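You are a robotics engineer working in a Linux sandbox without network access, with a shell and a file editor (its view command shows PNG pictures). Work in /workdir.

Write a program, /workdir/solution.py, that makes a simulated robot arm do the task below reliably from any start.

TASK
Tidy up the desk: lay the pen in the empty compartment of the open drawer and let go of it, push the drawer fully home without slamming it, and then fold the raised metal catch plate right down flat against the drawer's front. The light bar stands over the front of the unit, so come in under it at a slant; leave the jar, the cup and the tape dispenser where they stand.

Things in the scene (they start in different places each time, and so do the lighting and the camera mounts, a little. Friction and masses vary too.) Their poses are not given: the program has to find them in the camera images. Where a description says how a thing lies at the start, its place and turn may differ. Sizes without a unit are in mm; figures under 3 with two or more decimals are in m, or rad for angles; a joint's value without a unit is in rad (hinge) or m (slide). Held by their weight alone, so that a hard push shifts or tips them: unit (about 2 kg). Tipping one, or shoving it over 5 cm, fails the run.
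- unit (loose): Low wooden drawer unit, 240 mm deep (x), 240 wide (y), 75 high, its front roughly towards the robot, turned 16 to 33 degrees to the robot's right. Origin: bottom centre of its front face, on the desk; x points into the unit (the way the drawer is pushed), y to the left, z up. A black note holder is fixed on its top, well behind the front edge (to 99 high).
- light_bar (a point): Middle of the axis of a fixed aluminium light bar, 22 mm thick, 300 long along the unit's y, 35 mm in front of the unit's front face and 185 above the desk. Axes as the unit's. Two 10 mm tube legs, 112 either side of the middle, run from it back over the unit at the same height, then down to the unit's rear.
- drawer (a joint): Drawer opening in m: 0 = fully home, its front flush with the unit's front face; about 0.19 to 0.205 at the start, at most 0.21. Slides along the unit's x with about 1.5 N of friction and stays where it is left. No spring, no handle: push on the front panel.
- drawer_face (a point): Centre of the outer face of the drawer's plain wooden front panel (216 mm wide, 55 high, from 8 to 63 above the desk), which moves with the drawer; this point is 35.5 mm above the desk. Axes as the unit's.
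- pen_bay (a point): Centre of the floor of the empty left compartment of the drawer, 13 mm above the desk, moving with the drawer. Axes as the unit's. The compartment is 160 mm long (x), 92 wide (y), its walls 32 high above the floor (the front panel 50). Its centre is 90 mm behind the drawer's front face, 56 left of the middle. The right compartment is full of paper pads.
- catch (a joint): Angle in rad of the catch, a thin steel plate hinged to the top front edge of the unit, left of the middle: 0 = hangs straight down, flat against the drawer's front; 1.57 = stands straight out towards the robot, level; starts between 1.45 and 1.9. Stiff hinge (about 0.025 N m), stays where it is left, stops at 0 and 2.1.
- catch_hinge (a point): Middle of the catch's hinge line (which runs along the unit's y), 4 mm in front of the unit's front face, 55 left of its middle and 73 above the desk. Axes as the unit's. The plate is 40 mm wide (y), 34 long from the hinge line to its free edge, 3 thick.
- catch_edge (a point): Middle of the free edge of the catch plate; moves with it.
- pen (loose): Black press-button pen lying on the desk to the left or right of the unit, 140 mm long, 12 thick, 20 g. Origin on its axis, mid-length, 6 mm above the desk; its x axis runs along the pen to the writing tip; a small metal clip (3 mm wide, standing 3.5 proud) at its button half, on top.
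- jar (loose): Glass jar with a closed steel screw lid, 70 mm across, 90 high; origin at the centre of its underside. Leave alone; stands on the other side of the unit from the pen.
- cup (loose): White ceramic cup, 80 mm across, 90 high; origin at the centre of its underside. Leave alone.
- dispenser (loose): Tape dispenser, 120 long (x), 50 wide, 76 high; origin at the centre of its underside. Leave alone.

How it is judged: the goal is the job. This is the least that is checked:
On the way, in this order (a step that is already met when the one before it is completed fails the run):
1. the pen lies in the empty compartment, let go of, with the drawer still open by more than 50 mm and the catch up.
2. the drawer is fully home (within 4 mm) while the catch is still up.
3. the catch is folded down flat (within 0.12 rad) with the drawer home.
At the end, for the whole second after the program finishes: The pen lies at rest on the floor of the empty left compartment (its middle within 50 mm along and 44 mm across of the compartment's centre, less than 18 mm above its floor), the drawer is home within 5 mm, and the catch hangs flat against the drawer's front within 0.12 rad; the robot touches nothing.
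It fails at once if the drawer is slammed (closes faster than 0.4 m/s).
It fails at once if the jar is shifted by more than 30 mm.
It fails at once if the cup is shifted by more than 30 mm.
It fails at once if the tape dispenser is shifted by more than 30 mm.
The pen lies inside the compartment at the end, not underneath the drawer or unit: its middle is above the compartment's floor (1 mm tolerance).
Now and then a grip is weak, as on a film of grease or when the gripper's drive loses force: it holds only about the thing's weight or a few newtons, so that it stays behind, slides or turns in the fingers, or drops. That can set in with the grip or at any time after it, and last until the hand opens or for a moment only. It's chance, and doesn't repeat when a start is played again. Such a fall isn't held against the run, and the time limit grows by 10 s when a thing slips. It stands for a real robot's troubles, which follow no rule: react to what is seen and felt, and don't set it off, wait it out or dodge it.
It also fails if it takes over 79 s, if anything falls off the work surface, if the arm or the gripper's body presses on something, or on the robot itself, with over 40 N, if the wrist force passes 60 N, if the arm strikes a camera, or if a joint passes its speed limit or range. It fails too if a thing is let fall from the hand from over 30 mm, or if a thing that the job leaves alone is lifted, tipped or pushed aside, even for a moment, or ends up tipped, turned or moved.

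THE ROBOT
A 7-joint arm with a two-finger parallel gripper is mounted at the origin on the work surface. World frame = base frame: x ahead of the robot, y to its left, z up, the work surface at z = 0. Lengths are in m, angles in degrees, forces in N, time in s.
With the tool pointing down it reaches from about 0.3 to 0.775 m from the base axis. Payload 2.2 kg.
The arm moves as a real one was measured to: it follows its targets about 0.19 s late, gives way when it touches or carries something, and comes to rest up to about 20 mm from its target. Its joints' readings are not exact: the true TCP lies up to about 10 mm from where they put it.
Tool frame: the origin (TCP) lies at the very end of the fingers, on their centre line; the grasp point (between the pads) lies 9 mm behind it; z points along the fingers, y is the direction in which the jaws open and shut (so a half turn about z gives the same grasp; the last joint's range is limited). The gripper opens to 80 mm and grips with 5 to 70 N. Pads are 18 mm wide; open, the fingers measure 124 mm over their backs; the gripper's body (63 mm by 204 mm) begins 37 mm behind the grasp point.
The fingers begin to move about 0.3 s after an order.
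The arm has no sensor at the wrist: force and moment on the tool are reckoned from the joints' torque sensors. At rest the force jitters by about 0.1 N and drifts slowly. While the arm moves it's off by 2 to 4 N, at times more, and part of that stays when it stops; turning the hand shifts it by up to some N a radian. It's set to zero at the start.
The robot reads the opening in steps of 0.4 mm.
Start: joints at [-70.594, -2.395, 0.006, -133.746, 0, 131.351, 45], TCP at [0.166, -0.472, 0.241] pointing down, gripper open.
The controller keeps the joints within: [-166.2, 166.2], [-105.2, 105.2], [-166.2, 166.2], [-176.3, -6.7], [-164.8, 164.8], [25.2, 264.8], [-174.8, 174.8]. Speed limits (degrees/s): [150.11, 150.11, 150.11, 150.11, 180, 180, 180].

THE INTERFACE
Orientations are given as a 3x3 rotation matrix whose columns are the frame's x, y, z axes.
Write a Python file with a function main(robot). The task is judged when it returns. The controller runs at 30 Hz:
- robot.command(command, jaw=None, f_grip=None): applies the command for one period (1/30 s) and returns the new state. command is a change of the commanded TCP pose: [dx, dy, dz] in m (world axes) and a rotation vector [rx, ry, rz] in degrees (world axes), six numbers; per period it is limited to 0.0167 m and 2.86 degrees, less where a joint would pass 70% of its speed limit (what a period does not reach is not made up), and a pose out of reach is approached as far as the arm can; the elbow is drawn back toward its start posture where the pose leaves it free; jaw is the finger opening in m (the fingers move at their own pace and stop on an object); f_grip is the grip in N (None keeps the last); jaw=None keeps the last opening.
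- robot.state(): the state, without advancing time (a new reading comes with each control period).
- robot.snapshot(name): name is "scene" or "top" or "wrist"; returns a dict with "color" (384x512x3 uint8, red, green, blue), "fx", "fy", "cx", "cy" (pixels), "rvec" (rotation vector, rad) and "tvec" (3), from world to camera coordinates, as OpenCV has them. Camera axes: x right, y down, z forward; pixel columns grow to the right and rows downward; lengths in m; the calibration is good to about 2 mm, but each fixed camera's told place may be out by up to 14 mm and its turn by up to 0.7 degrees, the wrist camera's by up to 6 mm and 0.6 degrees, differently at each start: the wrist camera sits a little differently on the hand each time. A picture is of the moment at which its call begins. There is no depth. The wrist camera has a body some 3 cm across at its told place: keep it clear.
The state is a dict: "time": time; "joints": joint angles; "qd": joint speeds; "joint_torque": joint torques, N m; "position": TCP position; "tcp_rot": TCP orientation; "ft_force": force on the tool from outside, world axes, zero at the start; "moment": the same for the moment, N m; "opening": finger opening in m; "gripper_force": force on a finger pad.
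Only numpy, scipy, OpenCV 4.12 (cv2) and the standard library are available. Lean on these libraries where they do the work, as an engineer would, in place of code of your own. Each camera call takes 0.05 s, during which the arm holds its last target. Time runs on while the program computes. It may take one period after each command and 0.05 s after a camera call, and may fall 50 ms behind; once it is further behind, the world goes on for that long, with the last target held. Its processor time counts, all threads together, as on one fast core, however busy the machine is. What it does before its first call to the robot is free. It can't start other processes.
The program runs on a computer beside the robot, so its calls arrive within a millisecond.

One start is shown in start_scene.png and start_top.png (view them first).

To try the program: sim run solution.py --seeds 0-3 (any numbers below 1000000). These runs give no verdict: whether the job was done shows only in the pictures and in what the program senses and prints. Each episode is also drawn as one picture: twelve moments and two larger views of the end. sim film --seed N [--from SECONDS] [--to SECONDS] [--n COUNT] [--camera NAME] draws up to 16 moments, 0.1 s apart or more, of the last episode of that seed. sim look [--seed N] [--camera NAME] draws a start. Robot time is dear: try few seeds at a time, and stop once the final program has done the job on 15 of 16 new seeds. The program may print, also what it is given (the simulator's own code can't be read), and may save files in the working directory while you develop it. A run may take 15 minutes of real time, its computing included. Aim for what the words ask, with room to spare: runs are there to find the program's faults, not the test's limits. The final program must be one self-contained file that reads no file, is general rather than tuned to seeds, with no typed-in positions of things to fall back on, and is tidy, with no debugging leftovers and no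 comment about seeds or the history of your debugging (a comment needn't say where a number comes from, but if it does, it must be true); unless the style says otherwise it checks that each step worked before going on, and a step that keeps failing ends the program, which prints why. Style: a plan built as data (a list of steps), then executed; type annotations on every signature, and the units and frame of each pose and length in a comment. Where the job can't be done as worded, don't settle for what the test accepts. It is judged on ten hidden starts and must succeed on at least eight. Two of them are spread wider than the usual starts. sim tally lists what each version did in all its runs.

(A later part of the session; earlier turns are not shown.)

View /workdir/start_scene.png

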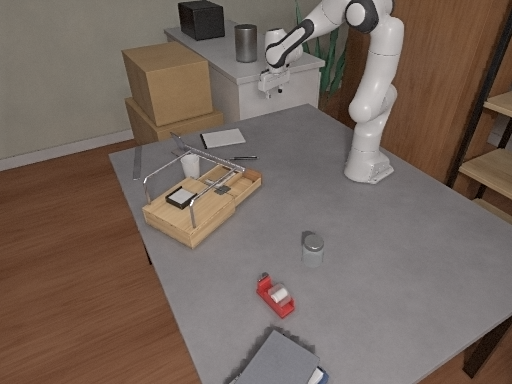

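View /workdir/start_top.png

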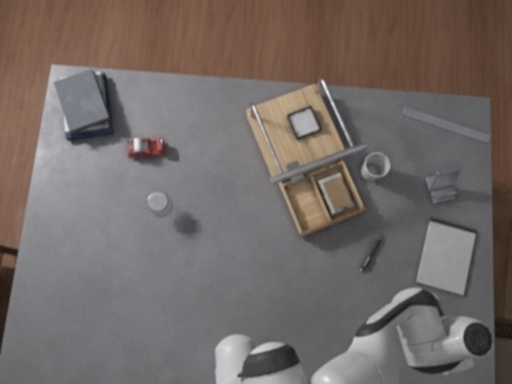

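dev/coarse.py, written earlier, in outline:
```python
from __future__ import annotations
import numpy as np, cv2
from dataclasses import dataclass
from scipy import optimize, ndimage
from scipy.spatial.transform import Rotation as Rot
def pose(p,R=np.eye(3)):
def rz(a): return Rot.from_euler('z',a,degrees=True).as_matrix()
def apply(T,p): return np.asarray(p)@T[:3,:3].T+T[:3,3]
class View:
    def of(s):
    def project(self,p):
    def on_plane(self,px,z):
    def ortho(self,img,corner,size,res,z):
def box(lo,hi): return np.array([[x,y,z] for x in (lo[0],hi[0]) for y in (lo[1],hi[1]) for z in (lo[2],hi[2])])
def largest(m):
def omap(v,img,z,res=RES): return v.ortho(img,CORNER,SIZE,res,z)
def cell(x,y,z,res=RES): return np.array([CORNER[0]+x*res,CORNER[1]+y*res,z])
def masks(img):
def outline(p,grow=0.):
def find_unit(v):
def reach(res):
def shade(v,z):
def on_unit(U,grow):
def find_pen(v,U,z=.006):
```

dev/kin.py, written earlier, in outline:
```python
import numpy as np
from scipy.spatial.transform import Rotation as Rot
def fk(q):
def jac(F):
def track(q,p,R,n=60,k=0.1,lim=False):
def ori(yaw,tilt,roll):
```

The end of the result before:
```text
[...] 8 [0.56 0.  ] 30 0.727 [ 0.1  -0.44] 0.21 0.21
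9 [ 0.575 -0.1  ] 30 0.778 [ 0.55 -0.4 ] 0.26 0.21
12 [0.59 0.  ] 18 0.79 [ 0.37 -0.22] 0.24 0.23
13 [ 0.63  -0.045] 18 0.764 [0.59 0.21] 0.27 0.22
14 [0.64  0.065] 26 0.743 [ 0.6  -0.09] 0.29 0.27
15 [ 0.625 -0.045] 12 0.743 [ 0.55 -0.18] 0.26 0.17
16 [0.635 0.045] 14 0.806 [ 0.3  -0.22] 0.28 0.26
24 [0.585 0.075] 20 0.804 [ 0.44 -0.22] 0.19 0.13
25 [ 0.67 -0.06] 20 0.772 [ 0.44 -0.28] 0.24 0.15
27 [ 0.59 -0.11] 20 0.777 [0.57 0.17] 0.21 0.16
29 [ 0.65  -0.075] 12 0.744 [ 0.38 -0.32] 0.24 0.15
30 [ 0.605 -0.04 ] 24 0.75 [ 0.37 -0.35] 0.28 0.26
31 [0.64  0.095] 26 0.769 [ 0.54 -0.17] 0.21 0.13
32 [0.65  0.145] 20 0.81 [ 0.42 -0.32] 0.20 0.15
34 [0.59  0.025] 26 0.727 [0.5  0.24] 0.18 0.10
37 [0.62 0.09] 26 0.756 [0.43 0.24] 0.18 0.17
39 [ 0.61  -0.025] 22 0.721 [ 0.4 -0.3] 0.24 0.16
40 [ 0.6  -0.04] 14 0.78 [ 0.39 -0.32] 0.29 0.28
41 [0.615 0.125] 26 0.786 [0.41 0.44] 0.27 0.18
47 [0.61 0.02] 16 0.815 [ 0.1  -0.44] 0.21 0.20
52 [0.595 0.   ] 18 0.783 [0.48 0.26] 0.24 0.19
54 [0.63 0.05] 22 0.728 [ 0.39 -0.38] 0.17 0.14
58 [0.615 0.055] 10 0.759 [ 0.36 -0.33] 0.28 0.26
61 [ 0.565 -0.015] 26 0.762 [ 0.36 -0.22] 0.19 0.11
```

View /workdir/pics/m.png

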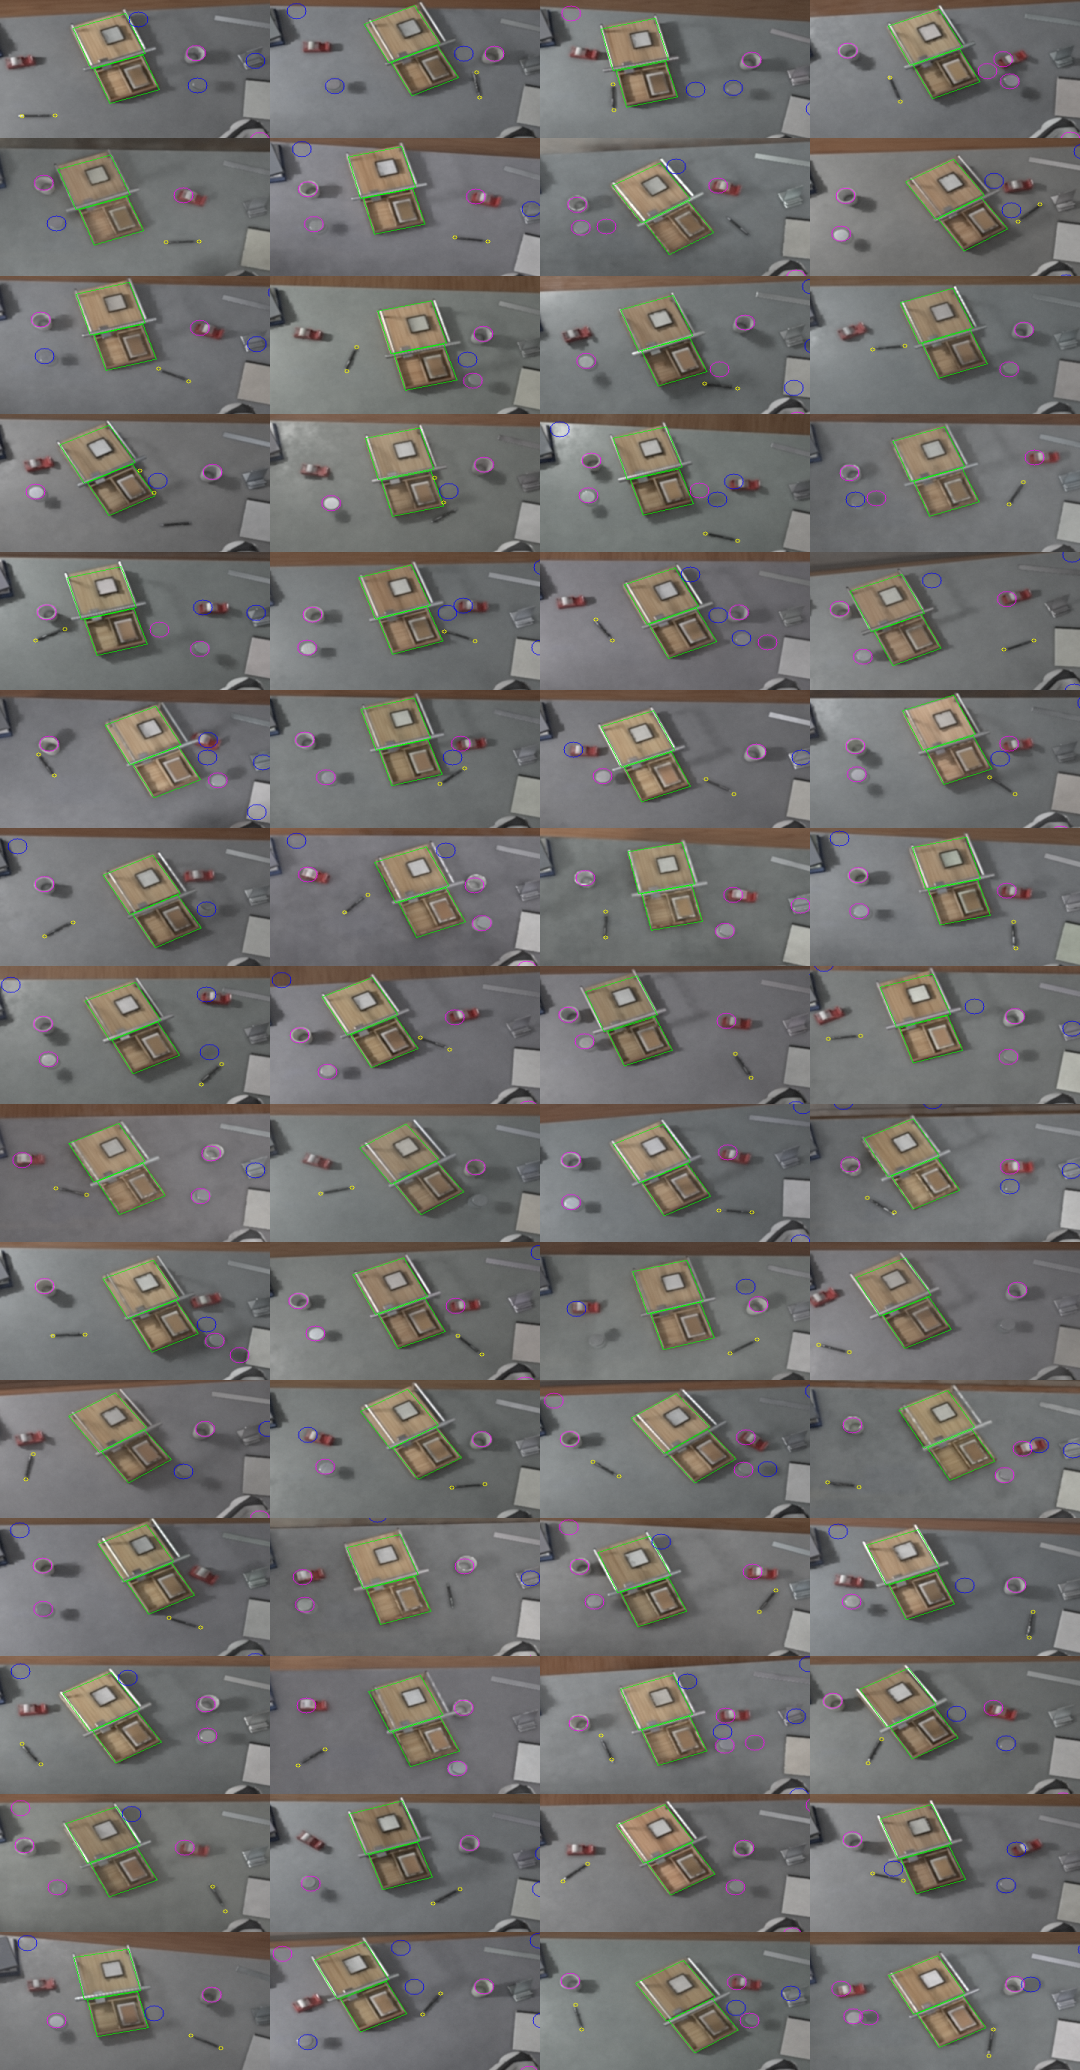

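```bash
cd /workdir; cat > dev/rec.py <<'E'
import pickle,time,numpy as np
class Rec:
    def __init__(s,r,tag): s.r=r;s.log=[];s.snaps=[];s.tag=tag;s.notes=[]
    def state(s): return s.r.state()
    def command(s,c,jaw=None,f_grip=None):
        st=s.r.command(c,jaw=jaw,f_grip=f_grip);s.log.append((np.array(c,float),jaw,st));return st
    def snapshot(s,n):
        st=s.r.state();d=s.r.snapshot(n);s.snaps.append((n,d,st));return d
    def save(s):
        f='/workdir/data/%s_%d.pkl'%(s.tag,time.time_ns()%10**13//10**5);pickle.dump((s.log,s.snaps,s.notes),open(f,'wb'));print(f)
E
cat > dev/probe1.py <<'E'
import sys;sys.path.insert(0,'/workdir/dev')
import numpy as np
from scipy.spatial.transform import Rotation as Rot
from rec import Rec
from coarse import *
np.set_printoptions(precision=4,suppress=True,linewidth=160)
def ori(s): return Rot.from_rotvec([s[4],s[5],0],degrees=True)*Rot.from_euler('z',s[3],degrees=True)*Rot.from_euler('x',180,degrees=True)
def main(robot):
    r=Rec(robot,'p1')
    try: go(r)
    finally: r.save()
def go(r):
    v=View.of(r.snapshot('top'));r.snapshot('scene');r.snapshot('wrist')
    U,_=find_unit(v);p,a,sc,_=find_pen(v,U);yaw=np.degrees(np.arctan2(U[1,0],U[0,0]))
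    print(U[:3,3],yaw,p,a)
    st=r.state();cur=np.r_[st['position'],-70.6,0,0]
    def move(s,T,jaw=None,wait=.8,snap=True):
        nonlocal cur
        s=np.array(s,float);n=int(T*30);prev=cur
        for i in range(1,n+1):
            u=i/n;u=u*u*(3-2*u);x=cur+u*(s-cur)
            r.command(np.r_[x[:3]-prev[:3],(ori(x)*ori(prev).inv()).as_rotvec(degrees=True)],jaw=jaw);prev=x
        cur=s
        for i in range(int(wait*30)): r.command(np.zeros(6))
        st=r.state()
        print('t%.1f'%st['time'],'err',(1e3*(st['position']-s[:3])).round(1),(Rot.from_matrix(st['tcp_rot'])*ori(s).inv()).as_rotvec(degrees=True).round(1),'q',st['joints'].round(),'F',st['ft_force'].round(1))
        if snap: r.snapshot('wrist')
    def tl(t,az=0): return -t*rz(yaw+az)[:2,1]
    a=a if a>np.degrees(np.arctan2(p[1],p[0]))+20 else a+180
    move([*p[:2],.22,a,0,0],3.5,jaw=.04)
    move([*apply(U,[-.22,.0,.22]),yaw+180,0,0],3)
    move([*apply(U,[-.13,.03,.2]),yaw+180,*tl(10)],1.5,jaw=0.012)
    move([*apply(U,[-.15,.056,.11]),yaw+180,*tl(10)],1.5)
    move([*apply(U,[-.22,.0,.16]),yaw+180,*tl(25)],1.5,jaw=0)
    move([*apply(U,[-.25,.0,.14]),yaw+180,*tl(50)],2)
    r.snapshot('scene')
    move([*apply(U,[-.12,.056,.14]),yaw+180,*tl(50)],2)
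    r.snapshot('scene');r.snapshot('top')
E
sim run dev/probe1.py --seeds 1-2
```

```text
seed 1: ran (23.0 s, 0.45 s of it while the program computed)
  peaks (forces smoothed over 0.04 s; joint_speed as a share of its limit): {'wrist_N': 0.79, 'joint_speed': 0.7}
  printed:
    [0.64 0.07 0.  ] 31.999999999999993 [0.379 0.437 0.006] 174
    t4.9 err [-0.9 -0.  -4.3] [  0.5  -0.4 -19.5] q [  30.   12.   19. -120.   -6.  132.  -57.] F [-5.3  3.6  0.5]
    t8.8 err [-7.   2.  -0.5] [ -0.    1.4 -19.6] q [   6.   -8.  -12. -143.   -2.  134. -151.] F [-4.   2.1  1.1]
    t11.1 err [-7.7 -1.3 -1.2] [  2.    3.3 -19. ] q [   6.    0.   -3. -140.    8.  147. -152.] F [-2.9  2.  -0.4]
    t13.4 err [-0.8  1.1 -0.7] [  2.4   3.4 -19. ] q [   4.   10.    1. -145.   14.  162. -156.] F [-4.4  1.8  0.6]
    t15.8 err [  8.5  30.7 -17.5] [  4.   10.3 -18.8] q [ -85.    7.   82. -153.   23.  168. -172.] F [-4.3  0.4 -1.6]
    t18.6 err [  9.7  28.  -22.2] [  8.6  13.2 -11.8] q [ -93.   39.   66. -164.  -18.  199. -169.] F [-4.7  0.6 -1.9]
    t21.6 err [  6.8  29.2 -27.7] [  9.2  13.5 -12. ] q [ -50.   34.   48. -152.  -14.  208. -149.] F [-4.2  0.7 -2.3]
    /workdir/data/p1_49506095.pkl
seed 2: ran (22.89 s, 0.34 s of it while the program computed)
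  peaks (forces smoothed over 0.04 s; joint_speed as a share of its limit): {'wrist_N': 0.74, 'joint_speed': 0.7}
  printed:
    [0.65 0.   0.  ] 15.999999999999996 [0.394 0.359 0.006] 90
    t4.8 err [-1.7 -0.  -2.5] [ 0.5 -0.2 -1. ] q [  20.    5.   22. -129.   -2.  134.    0.] F [0.2 1.  1.8]
    t8.6 err [-6.1  1.7 -1.3] [ 0.1  1.5 -0.9] q [   6.  -10.  -13. -146.   -3.  134. -155.] F [-1.1 -1.8  0.1]
    t11.0 err [-7.6  0.1 -1.5] [-0.4  1.7 -0.6] q [   4.    0.   -5. -140.    5.  149. -155.] F [-1.  -2.2 -0.9]
    t13.3 err [-0.8  0.7 -0.9] [-0.1  1.7 -0.6] q [   2.   10.   -0. -145.    8.  163. -156.] F [-2.1 -2.2  0.5]
    t15.7 err [ 18.1  30.3 -18.7] [ 0.4  7.  -1.6] q [ -88.    5.   84. -156.   20.  173. -172.] F [-1.8  0.1  0.2]
    t18.5 err [ 15.5  27.2 -27.3] [-0.8  6.8  0.7] q [ -72.   28.   50. -167.  -17.  218. -166.] F [-1.7 -0.4  0.2]
    t21.4 err [ 15.2  25.4 -24.5] [-1.6  5.8  0.2] q [ -28.   27.   28. -151.   -7.  216. -152.] F [-1.5 -0.3 -1.4]
    /workdir/data/p1_49520300.pkl
seed 1 drawn, picture: /workdir/pics/film_4_1.png
seed 2 drawn, picture: /workdir/pics/film_4_2.png
2 run
```

View /workdir/pics/film_4_2.png

```bash
cd /workdir; cat > dev/sheet.py <<'E'
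import sys,pickle,cv2,numpy as np
ims=[]
for f in sys.argv[1:]:
    log,sn,_=pickle.load(open(f,'rb'))
    for n,d,st in sn:
        if n=='wrist':
            im=d['color'][:,:,::-1].copy();cv2.putText(im,'%.1f'%st['time'],(5,20),0,.6,(0,255,255));ims.append(im)
while len(ims)%4: ims.append(ims[0]*0)
cv2.imwrite('pics/m.png',np.vstack([np.hstack(ims[i:i+4]) for i in range(0,len(ims),4)]))
E
python3 dev/sheet.py data/p1_*
```

View /workdir/pics/m.png

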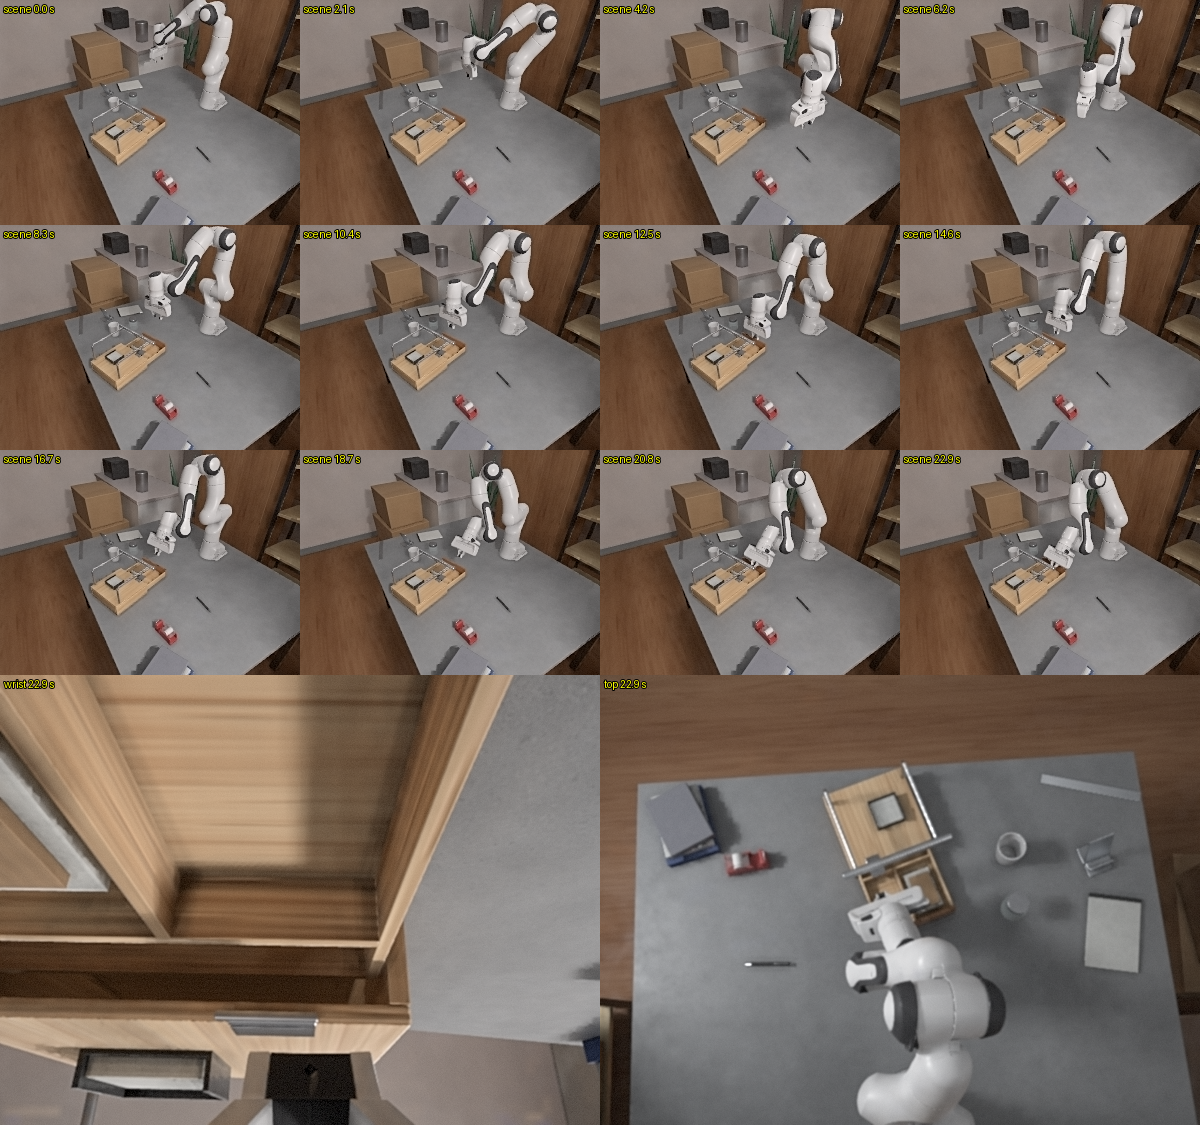

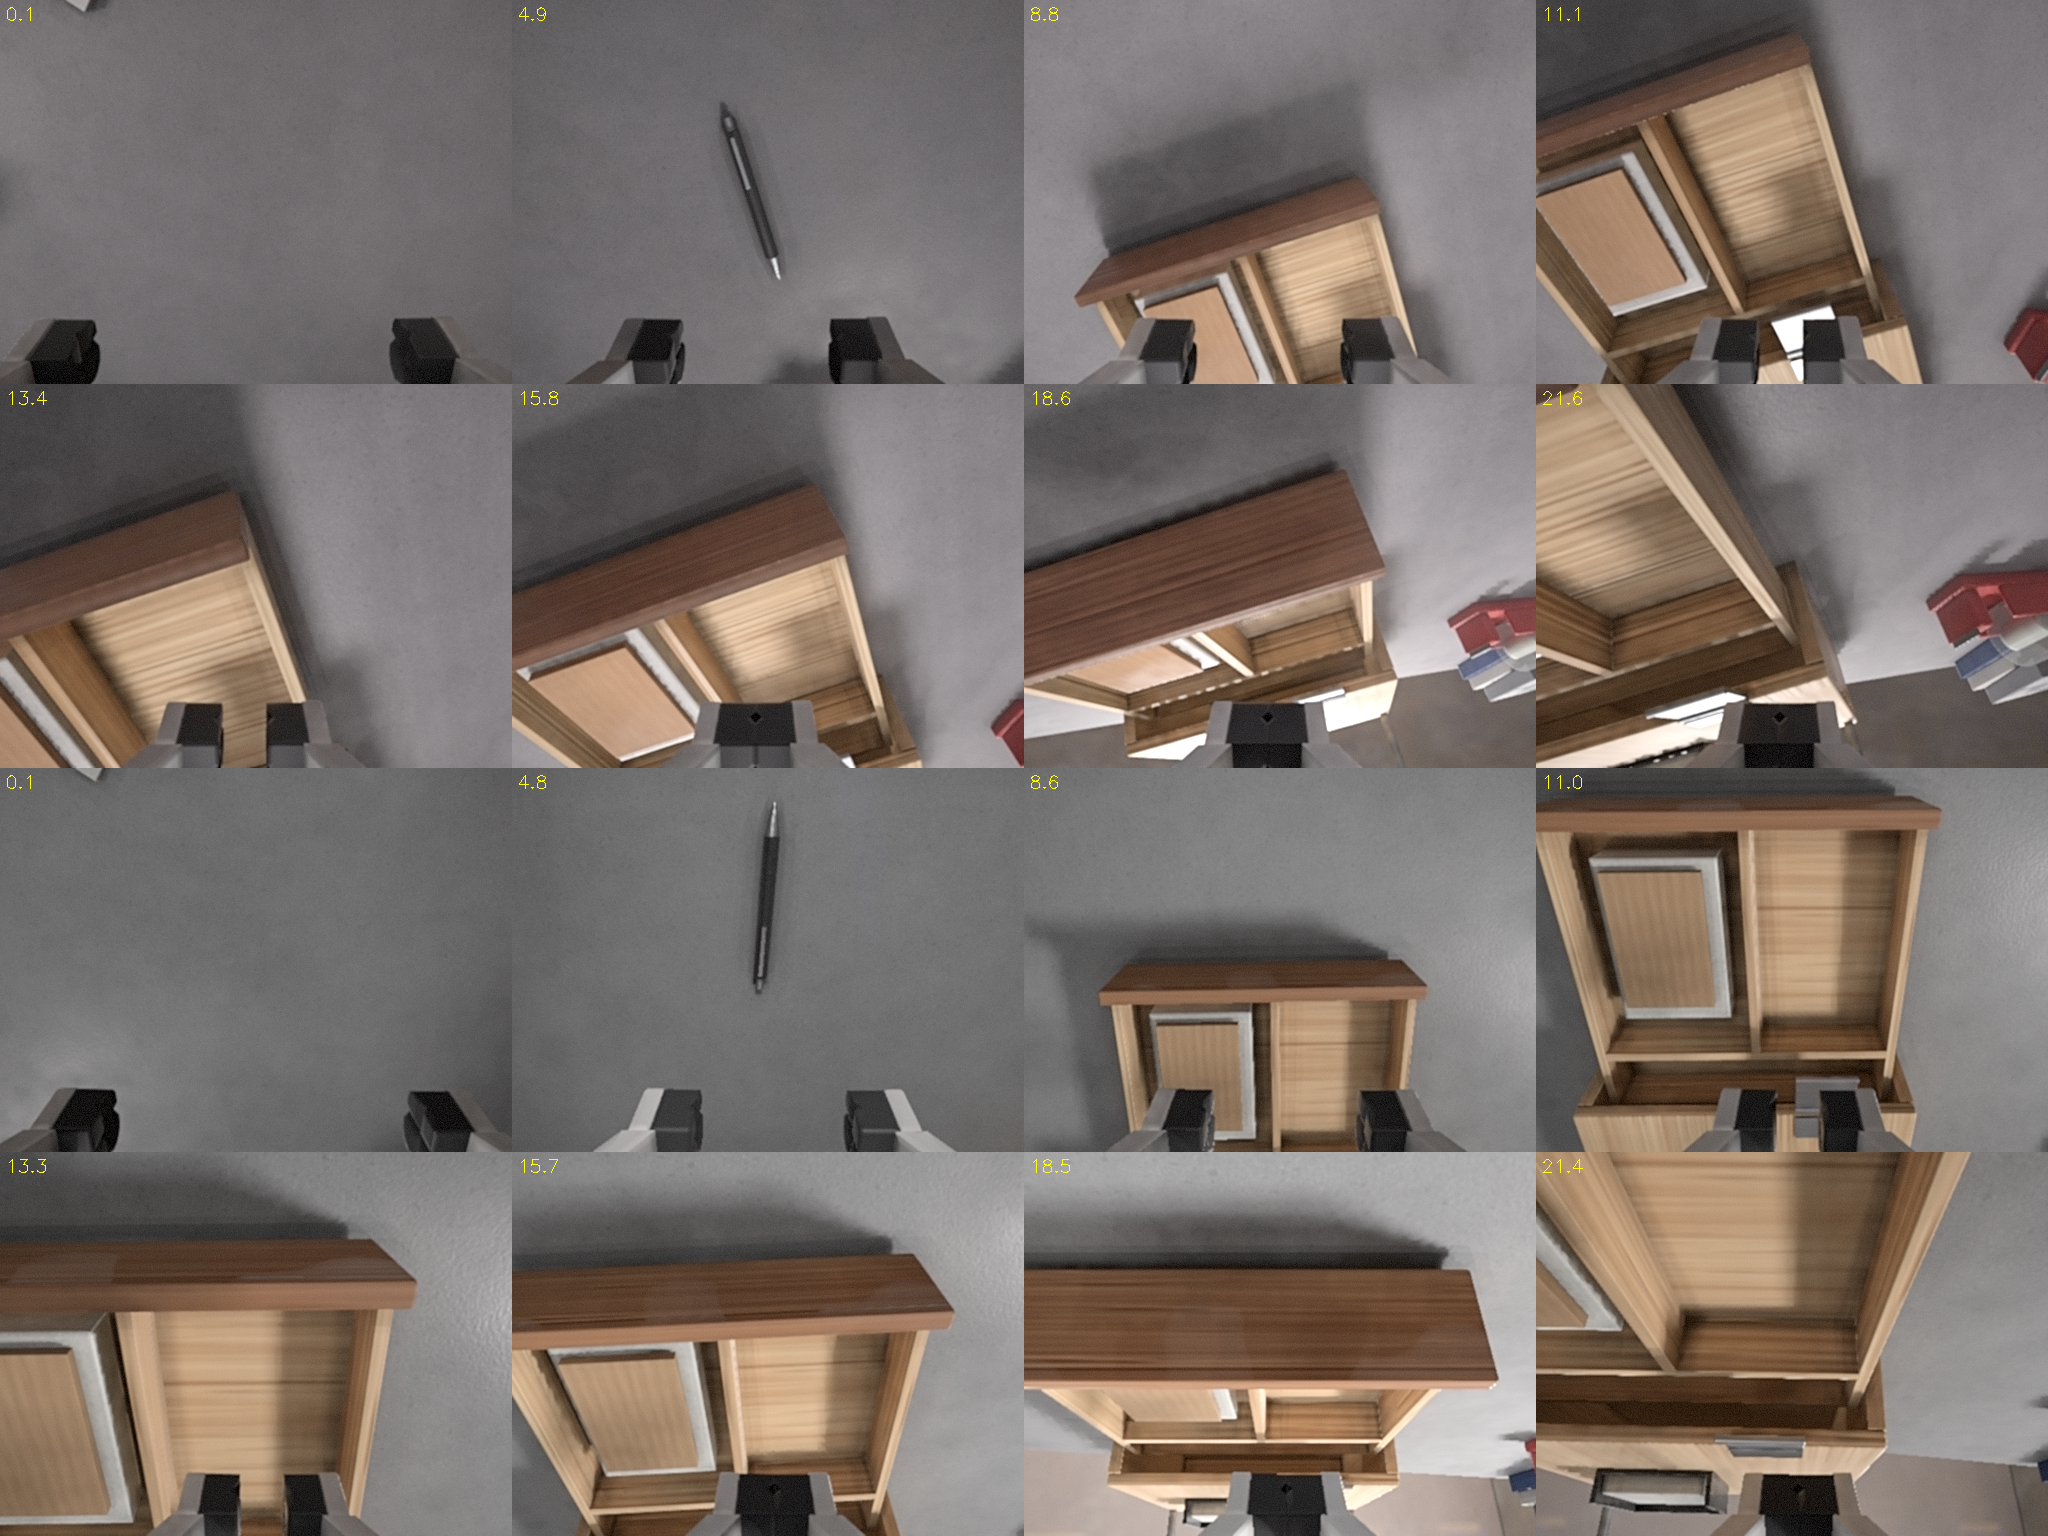

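```bash
cd /workdir; cat > dev/ikfit.py <<'E'
import pickle,glob,sys;sys.path.insert(0,'dev')
from kin import *
np.set_printoptions(precision=1,suppress=True,linewidth=170)
VM=np.radians([150.11]*4+[180]*3)*.7/30
def step(q,c,k,W,lam):
    F=fk(q);p=F[-1][:3,3]+c[:3];R=Rot.from_rotvec(c[3:],degrees=True).as_matrix()@F[-1][:3,:3];q1=q.copy()
    for it in range(3):
        F=fk(q1);J=jac(F);e=np.r_[p-F[-1][:3,3],Rot.from_matrix(R@F[-1][:3,:3].T).as_rotvec()]
        q1=q1+J.T@np.linalg.solve(J@J.T+lam*np.eye(6),e)
        if it==0:q1=q1+k*(np.eye(7)-np.linalg.pinv(J)@J)@(W*(Q0-q))
        q1=np.clip(q1,LO,HI)
    d=q1-q;return q+d/max(1,(np.abs(d)/VM).max())
if __name__=='__main__':
  for f in sorted(glob.glob('data/p1_*')):
    log,_,_=pickle.load(open(f,'rb'));Q=np.array([l[2]['joints'] for l in log])
    for name,W in [('all',np.ones(7)),('q3',np.eye(7)[2]),('no1',np.r_[0,1,1,1,1,1,1]),('no17',np.r_[0,1,1,1,1,1,0])]:
      for k in (0,.003,.01,.03,.1):
        if k==0 and name!='all':continue
        q=Q0.copy();o=[]
        for c,_,_ in log: q=step(q,c,k,W,1e-6);o.append(np.degrees(q))
        o=np.array(o);E=np.abs(o[:-5]-Q[5:]).max(1)
        print(name,k,E[:380].mean().round(1),E[380:].mean().round(1),end=' | ')
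      print()
    if f.endswith('00.pkl'):
      for i in list(range(0,380,20))+list(range(380,500,8)): print(i,Q[i],np.abs(log[i][0]).sum().round(2))
E
python3 dev/ikfit.py
```

```text
all 0 18.1 94.1 | all 0.003 19.9 90.5 | all 0.01 26.2 54.0 | all 0.03 66.6 109.9 | all 0.1 68.0 110.6 | 
q3 0.003 18.0 96.0 | q3 0.01 17.8 97.5 | q3 0.03 17.8 97.9 | q3 0.1 18.1 98.9 | 
no1 0.003 17.8 95.4 | no1 0.01 17.4 94.5 | no1 0.03 19.0 100.2 | no1 0.1 47.4 166.6 | 
no17 0.003 17.9 96.1 | no17 0.01 17.8 97.4 | no17 0.03 17.7 97.5 | no17 0.1 18.4 98.9 | 
all 0 16.1 106.8 | all 0.003 18.5 105.4 | all 0.01 21.9 38.6 | all 0.03 26.2 121.2 | all 0.1 30.2 123.3 | 
q3 0.003 11.4 108.2 | q3 0.01 5.5 109.9 | q3 0.03 3.1 110.0 | q3 0.1 8.9 110.5 | 
no1 0.003 8.4 108.1 | no1 0.01 6.8 108.0 | no1 0.03 15.7 111.9 | no1 0.1 46.1 154.4 | 
no17 0.003 10.7 108.3 | no17 0.01 4.6 109.9 | no17 0.03 4.1 109.9 | no17 0.1 9.8 111.0 | 
0 [ -70.6   -2.     0.  -133.7    0.   131.3   45. ] 0.04
20 [ -68.5   -5.1    1.2 -138.2    0.   131.3   39.9] 1.45
40 [ -53.5  -26.3    6.2 -159.     3.3  131.3   23.8] 2.19
60 [ -20.2  -42.    18.7 -169.1   15.1  127.5   14.5] 2.26
80 [   0.8  -23.8   30.2 -154.4   14.3  133.2    6.8] 1.65
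100 [  10.7    0.4   30.7 -133.6   -0.5  134.2    2.2] 0.38
120 [  18.     4.9   24.6 -129.2   -2.3  134.2    0.2] 0.0
140 [  22.8    4.9   19.2 -129.1   -2.3  134.2   -2.5] 0.79
160 [  23.1    0.2   10.9 -134.9   -0.3  134.2  -32.3] 1.61
180 [  19.8   -7.7   -1.5 -143.7   -0.   134.2  -81. ] 1.74
200 [  14.   -10.   -12.7 -145.9   -2.8  134.2 -128. ] 1.16
220 [   8.6  -10.   -16.1 -145.7   -3.4  134.4 -153.9] 0.0
240 [   5.8  -10.   -13.6 -145.7   -3.4  134.4 -155.3] 0.0
260 [   3.9   -9.   -10.5 -145.4   -2.   137.2 -155.4] 0.4
280 [   3.9   -2.3   -6.4 -142.     3.2  146.1 -155.4] 0.23
300 [   3.9    0.4   -5.1 -140.2    4.7  148.5 -155.4] 0.0
320 [   3.2    0.5   -4.2 -140.2    4.8  148.6 -155.4] 0.0
340 [   3.     5.2   -2.6 -142.8    6.3  156.  -155.6] 0.0
360 [   2.8   10.2   -0.8 -145.     8.   163.1 -156. ] 0.0
380 [   2.1   10.3   -0.2 -145.     8.   163.2 -156. ] 0.0
388 [   1.7   10.3    0.1 -145.1    8.1  163.5 -156.2] 0.35
396 [  -0.5   10.1    1.6 -146.3   12.   166.1 -160.7] 0.56
404 [  -7.1    7.6    7.5 -149.4   21.4  169.2 -170.8] 0.62
412 [ -32.3    5.6   32.  -151.9   22.5  170.7 -172.3] 0.52
420 [ -60.3    5.4   58.9 -153.6   21.9  171.7 -172.3] 0.27
428 [ -84.3    5.4   81.2 -155.4   20.   172.5 -172.3] 0.0
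436 [ -87.9    5.4   84.3 -155.9   19.5  172.7 -172.3] 0.0
444 [ -87.9    5.4   84.4 -155.9   19.5  172.7 -172.3] 0.0
452 [ -87.9    5.4   84.4 -155.9   19.5  172.7 -172.3] 0.12
460 [ -88.     5.4   84.4 -156.3   19.1  173.9 -172.3] 0.45
468 [ -88.7    6.9   84.4 -158.2   16.6  178.5 -172.3] 0.66
476 [ -88.8   10.9   81.8 -161.    11.7  185.8 -172.3] 0.76
484 [ -87.1   16.1   76.4 -163.7    5.9  194.2 -172.3] 0.76
492 [ -84.    21.    69.6 -165.8    0.   202.7 -172.3] 0.64
```

```bash
cd /workdir; for s in $(seq 2 49); do f=$(sim look --seed $s --camera wrist | awk '{print $2}'); mv $f looks/wrist_$s.png; done
python3 -c "
import cv2,numpy as np
im=[cv2.imread(f'looks/wrist_{i}.png')[280:] for i in range(2,26)]
z=cv2.resize(np.hstack([im[0][20:,20:140],im[0][20:,380:500],im[1][20:,20:164]]),None,fx=4,fy=4,interpolation=cv2.INTER_CUBIC)
cv2.imwrite('pics/m.png',np.vstack([np.hstack(im[i*3:i*3+3]) for i in range(8)]+[cv2.convertScaleAbs(z,alpha=1.8)]))"
```

View /workdir/pics/m.png

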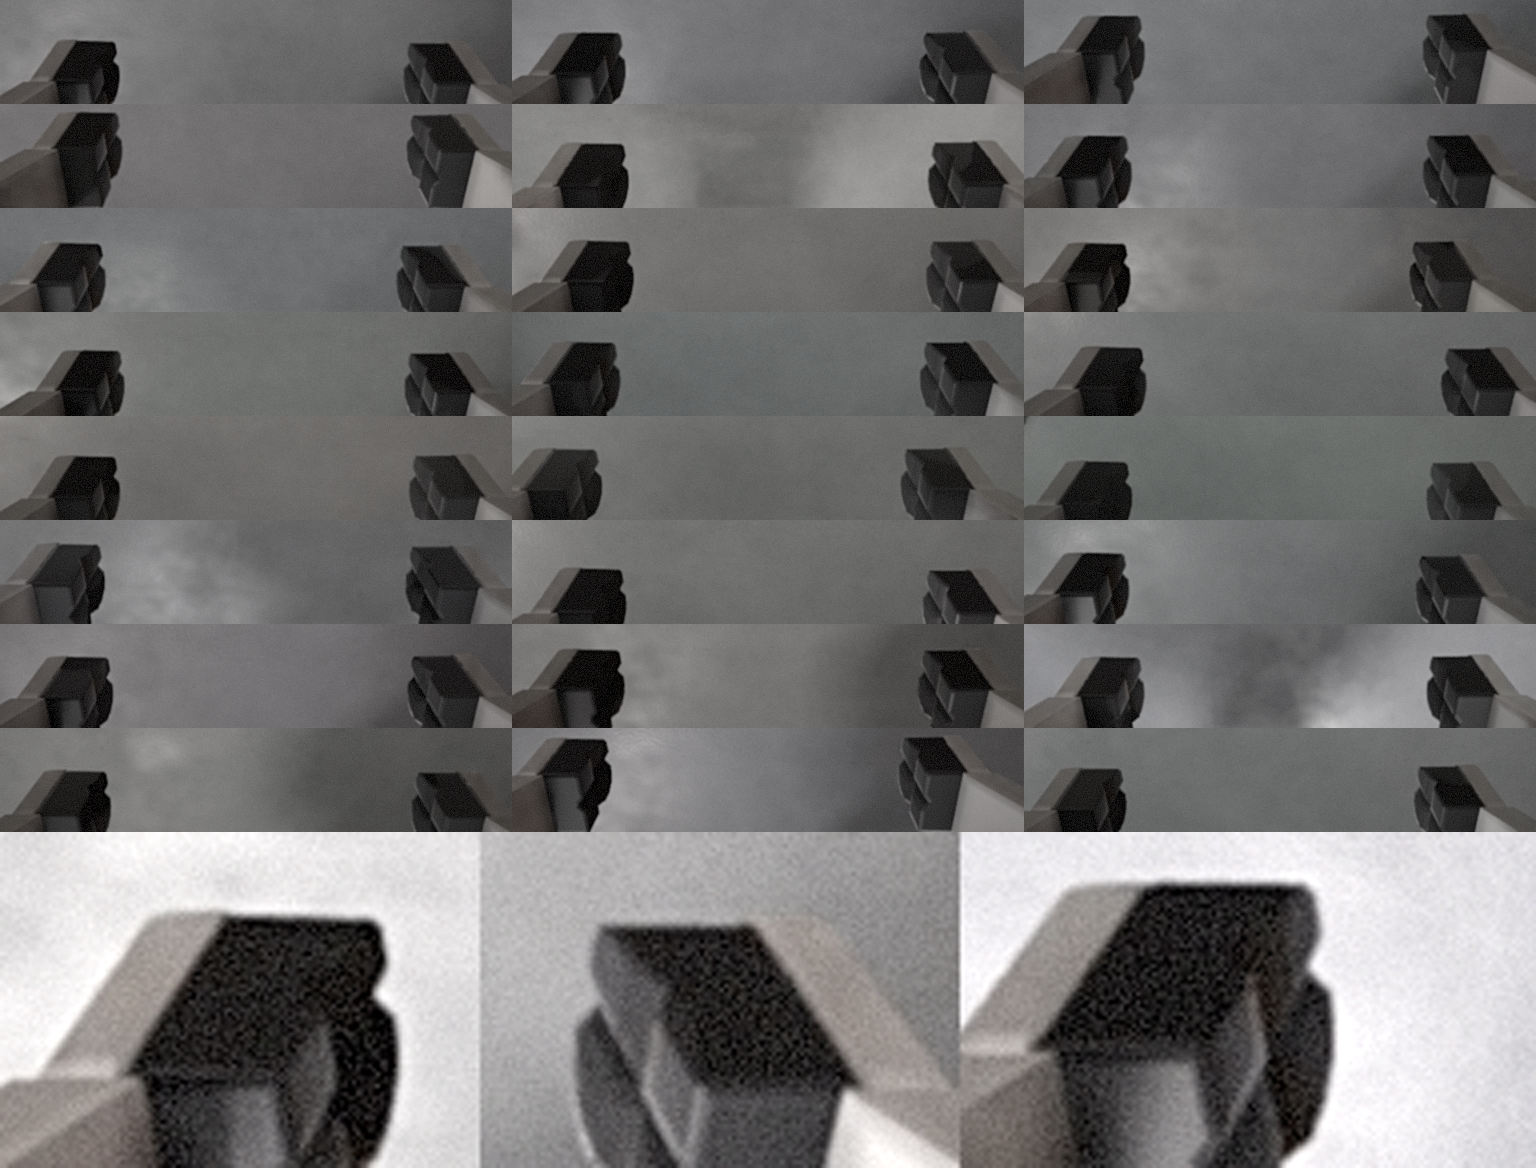

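```bash
cd /workdir; cat > dev/fing.py <<'E'
import cv2,numpy as np
def corners(img):
    g=np.log(cv2.cvtColor(img,cv2.COLOR_RGB2GRAY).astype(np.float32)+20)
    out=[]
    for side,u0 in ((1,103),(-1,403)):
        gy=-cv2.Sobel(g,-1,0,1);gx=side*cv2.Sobel(g,-1,1,0)
        kt=np.zeros((61,61),np.float32);kt[30,30-side*np.arange(4,28)]=1/24
        ks=np.zeros((61,61),np.float32);ks[34:44,30]=1/10
        s=np.minimum(cv2.filter2D(gy,-1,kt),3)+np.minimum(cv2.filter2D(gx,-1,ks),3)
        s=np.sqrt(np.maximum(cv2.filter2D(gy,-1,kt),0)*np.maximum(cv2.filter2D(gx,-1,ks),0))
        w=s[270:345,u0-38:u0+38];y,x=np.unravel_index(w.argmax(),w.shape)
        p=w[y-1:y+2,x-1:x+2];p=p-p.min();Y,X=np.mgrid[-1:2,-1:2]
        out+=[u0-38+x+(p*X).sum()/p.sum(),270+y+(p*Y).sum()/p.sum(),w.max()]
    return out
if __name__=='__main__':
    r=np.array([corners(cv2.imread(f'looks/wrist_{i}.png')[:,:,::-1].copy()) for i in range(2,50)])
    np.set_printoptions(precision=1,suppress=True,linewidth=200)
    for n,a in [('uc',(r[:,0]+r[:,3])/2),('vc',(r[:,1]+r[:,4])/2),('w',r[:,3]-r[:,0]),('dv',r[:,4]-r[:,1]),('s',np.minimum(r[:,2],r[:,5]))]:
        print(n,'%.1f +- %.1f'%(a.mean(),a.std()),np.sort(a)[[0,1,2,-3,-2,-1]])
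E
python3 dev/fing.py
cat > dev/edge0.py <<'E'
import sys;sys.path.insert(0,'dev')
from coarse import *
import pickle,glob
f=sorted(glob.glob('data/p1_*'))[1];log,sn,_=pickle.load(open(f,'rb'))
w=[View.of(d) for n,d,s in sn if n=='wrist']
cv2.imwrite('pics/m.png',np.vstack([cv2.resize(w[i].image[:,:,::-1],None,fx=3,fy=3,interpolation=cv2.INTER_CUBIC) for i in (3,7)]))
E
python3 dev/edge0.py
```

View /workdir/pics/m.png

```text
uc 257.7 +- 8.3 [239.  242.5 244.  269.7 270.9 274.5]
vc 310.6 +- 10.9 [288.8 289.4 290.1 326.5 327.7 330. ]
w 298.7 +- 8.2 [284.9 285.4 285.5 310.4 312.1 325.1]
dv 0.3 +- 1.7 [-3.5 -2.6 -2.3  2.9  3.   3.1]
s 2.1 +- 0.4 [1.5 1.5 1.6 2.8 3.1 3.3]
```

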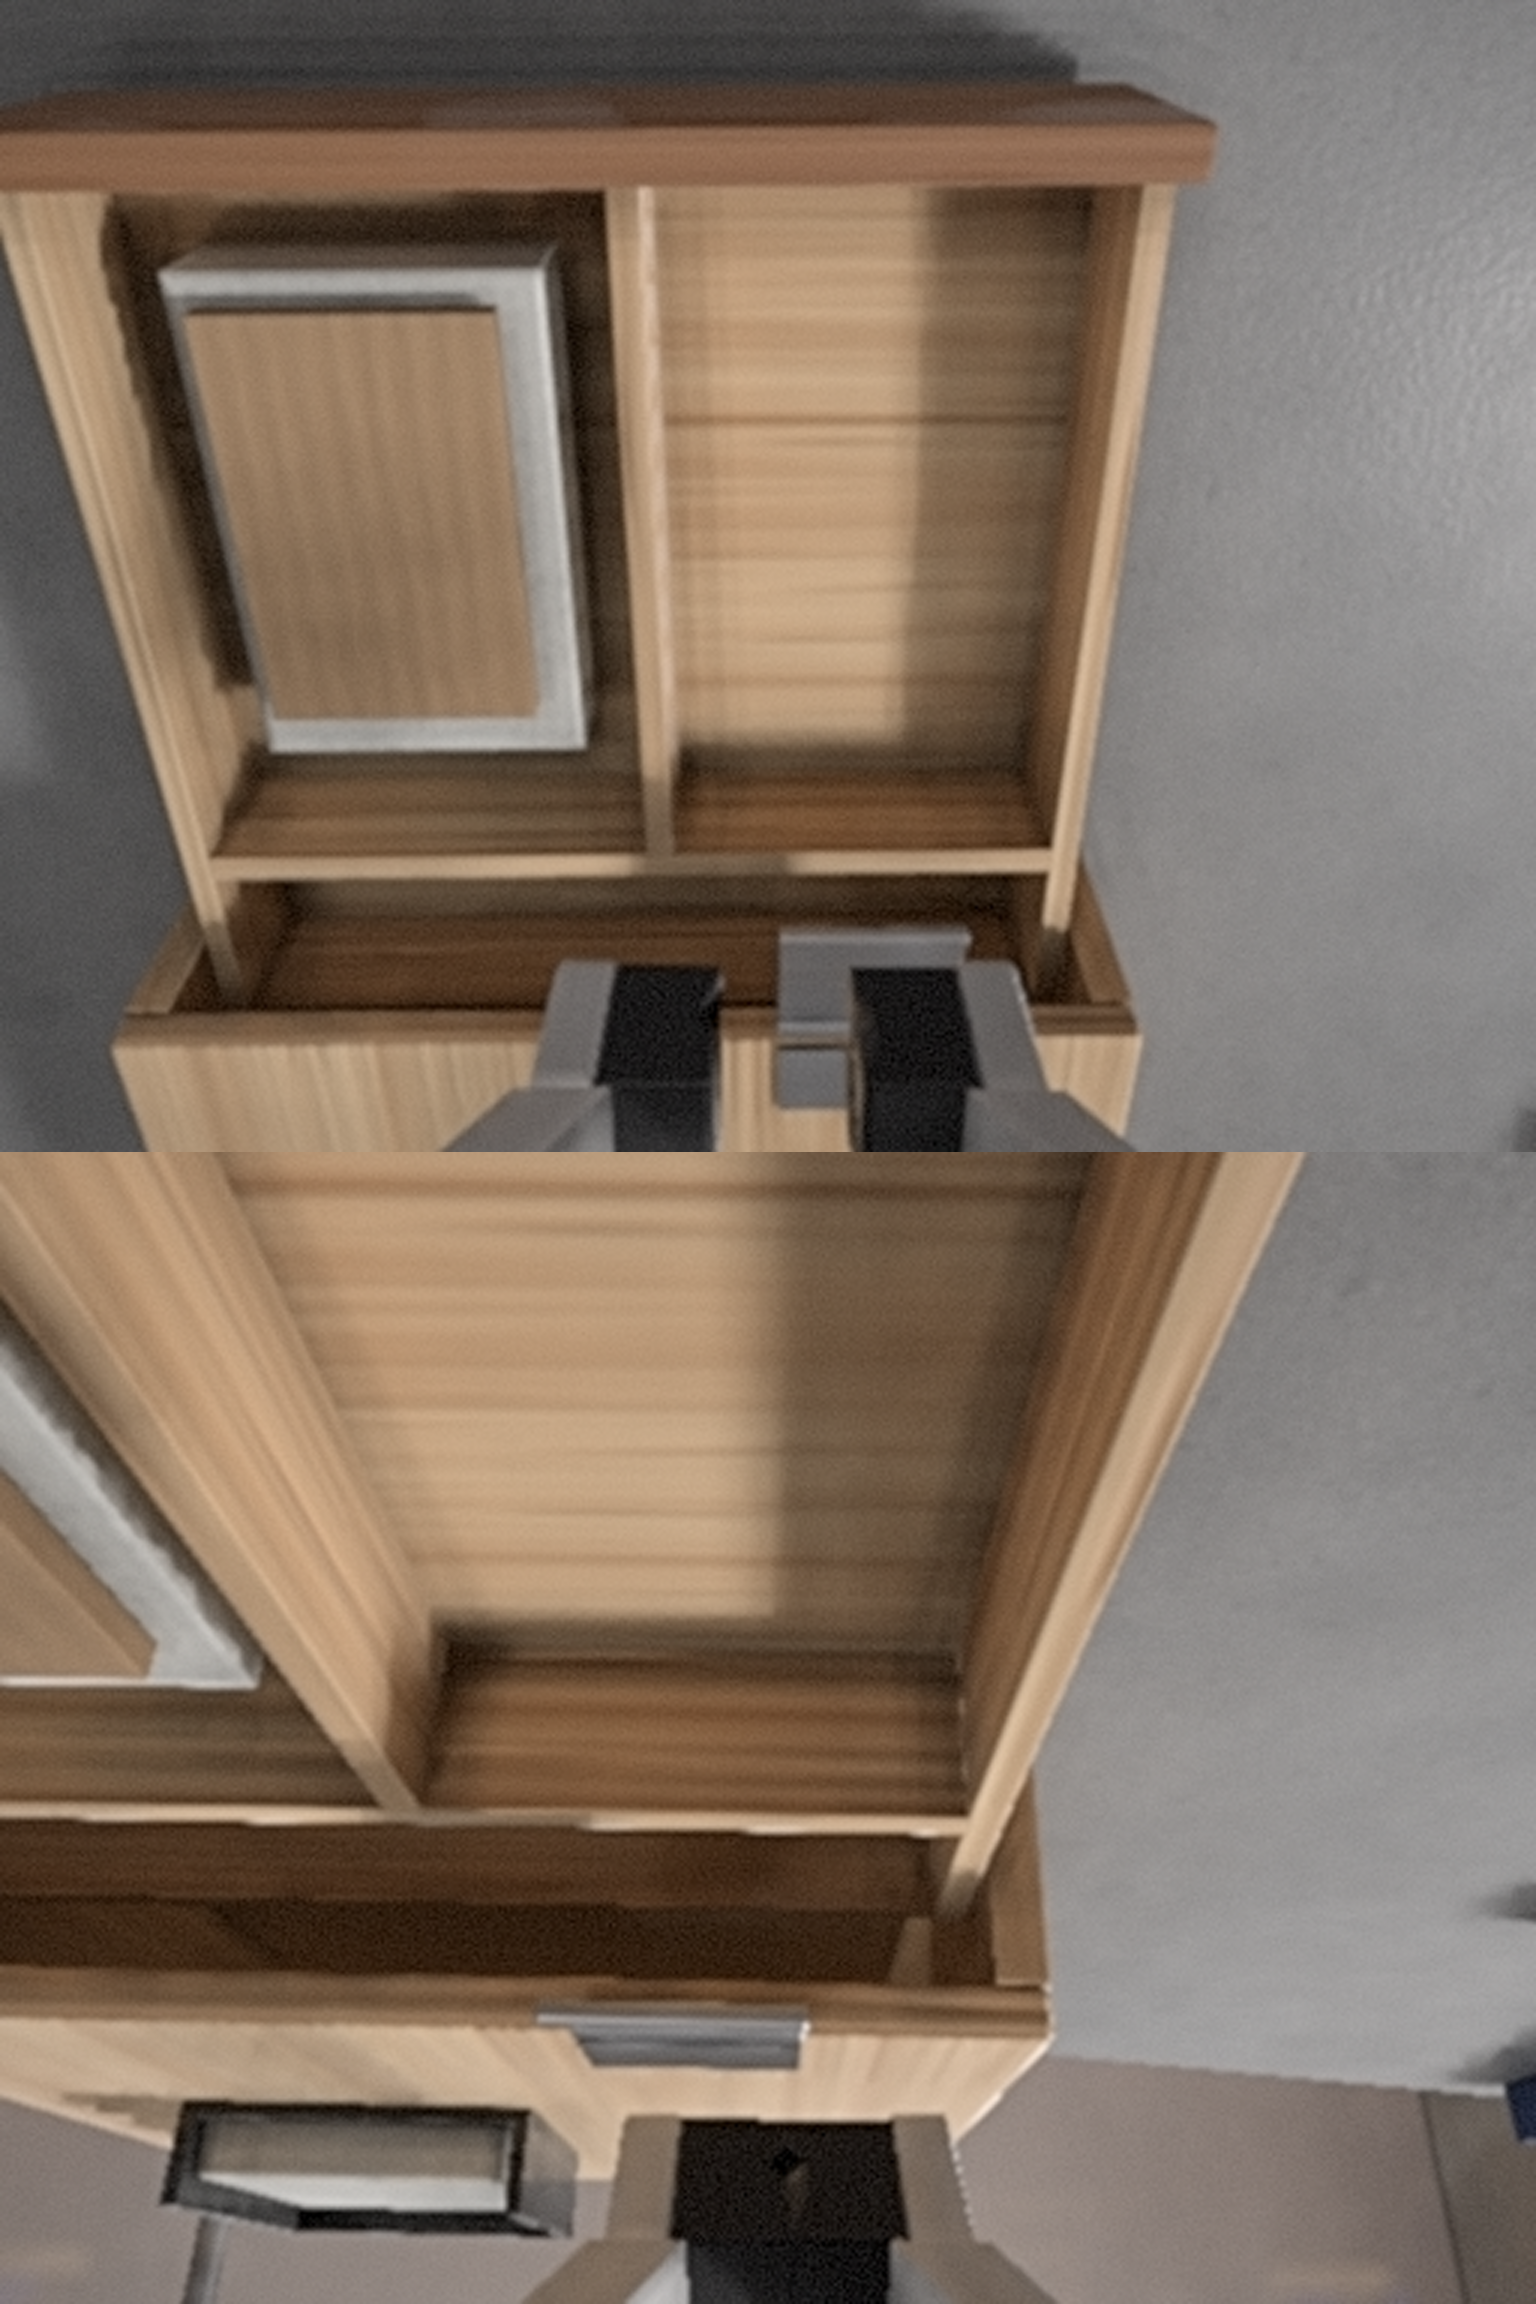

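```bash
cd /workdir; cat > dev/edge0.py <<'E'
import sys;sys.path.insert(0,'dev')
from coarse import *
import pickle,glob
np.set_printoptions(precision=1,suppress=True)
f=sorted(glob.glob('data/p1_*'))[1];log,sn,_=pickle.load(open(f,'rb'))
w=[View.of(d) for n,d,s in sn if n=='wrist'];v=w[3]
px=lambda p:(np.array(p,float)+.5)/3-.5
def P(o): return np.array([[-o,.108,.063],[-o+.01,.108,.063],[-o,.108,.008],[-o,-.108,.008],[0,-.12,.075],[0,.12,.075],[-o+.17,.102,.045],[-o+.17,.01,.045]])
obs=px([(1217,125),(1211,182),(1135,85),(80,92),(112,1045),(1141,1035),(1050,848),(674,852)])
def U(x): return pose(x[:3],Rot.from_rotvec(x[3:6]).as_matrix())
r=optimize.least_squares(lambda x:(v.project(apply(U(x),P(x[6])))-obs).ravel(),[.65,0,0,0,0,.28,.2])
print(r.x[:3]*1e3,np.degrees(r.x[3:6]),r.x[6]*1e3,r.fun);o=r.x[6]
v2=View(v.image,v.K,np.linalg.inv(U(r.x))@v.T)
for n,p,z in [('Lout',(1175,185),.045),('Lin',(1140,185),.045),('Lout2',(1079,860),.045),('Rout',(0,232),.045),('Rout2',(188,868),.045),('Rin2',(213,858),.045),('div',(646,852),.045),('div',(655,188),.045),('div',(637,188),.045),('rear',(1048,872),.045),('floorL',(1022,775),.013),('catchL',(968,931),.076),('catchR',(780,933),.076),('leaf',(780,1107),.077)]:
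    print(n,(v2.on_plane(px(p),z)+[o,0,0])*1e3)
print('board',[(v2.project(np.array([0,.12,z]))+.5)*3 for z in (0,.063,.065,.067)])
E
python3 dev/edge0.py
```

```text
[661.2   2.7   7.3] [-0.1 -1.3 15.7] 200.7549506197701 [ 0.9 -0.5 -0.4  1.1 -1.8  0.  -0.1 -0.6  0.1 -0.4  0.7  0.5  0.7  0.
 -0.1 -0.4]
Lout [ 13.2 108.1  45. ]
Lin [ 13.2 101.6  45. ]
Lout2 [173.8 109.   45. ]
Rout [  20.6 -110.3   45. ]
Rout2 [ 174.4 -108.8   45. ]
Rin2 [ 171.3 -102.1   45. ]
div [170.3   3.2  45. ]
div [13.3 12.2 45. ]
div [13.3  8.9 45. ]
rear [177.5 101.8  45. ]
floorL [172.4 101.2  13. ]
catchL [166.5  76.4  76. ]
catchR [166.7  35.2  76. ]
leaf [221.5  35.4  77. ]
board [array([1069.7,  826.9]), array([1129.5,  997. ]), array([1131.8, 1003.4]), array([1134.1, 1009.9])]
```

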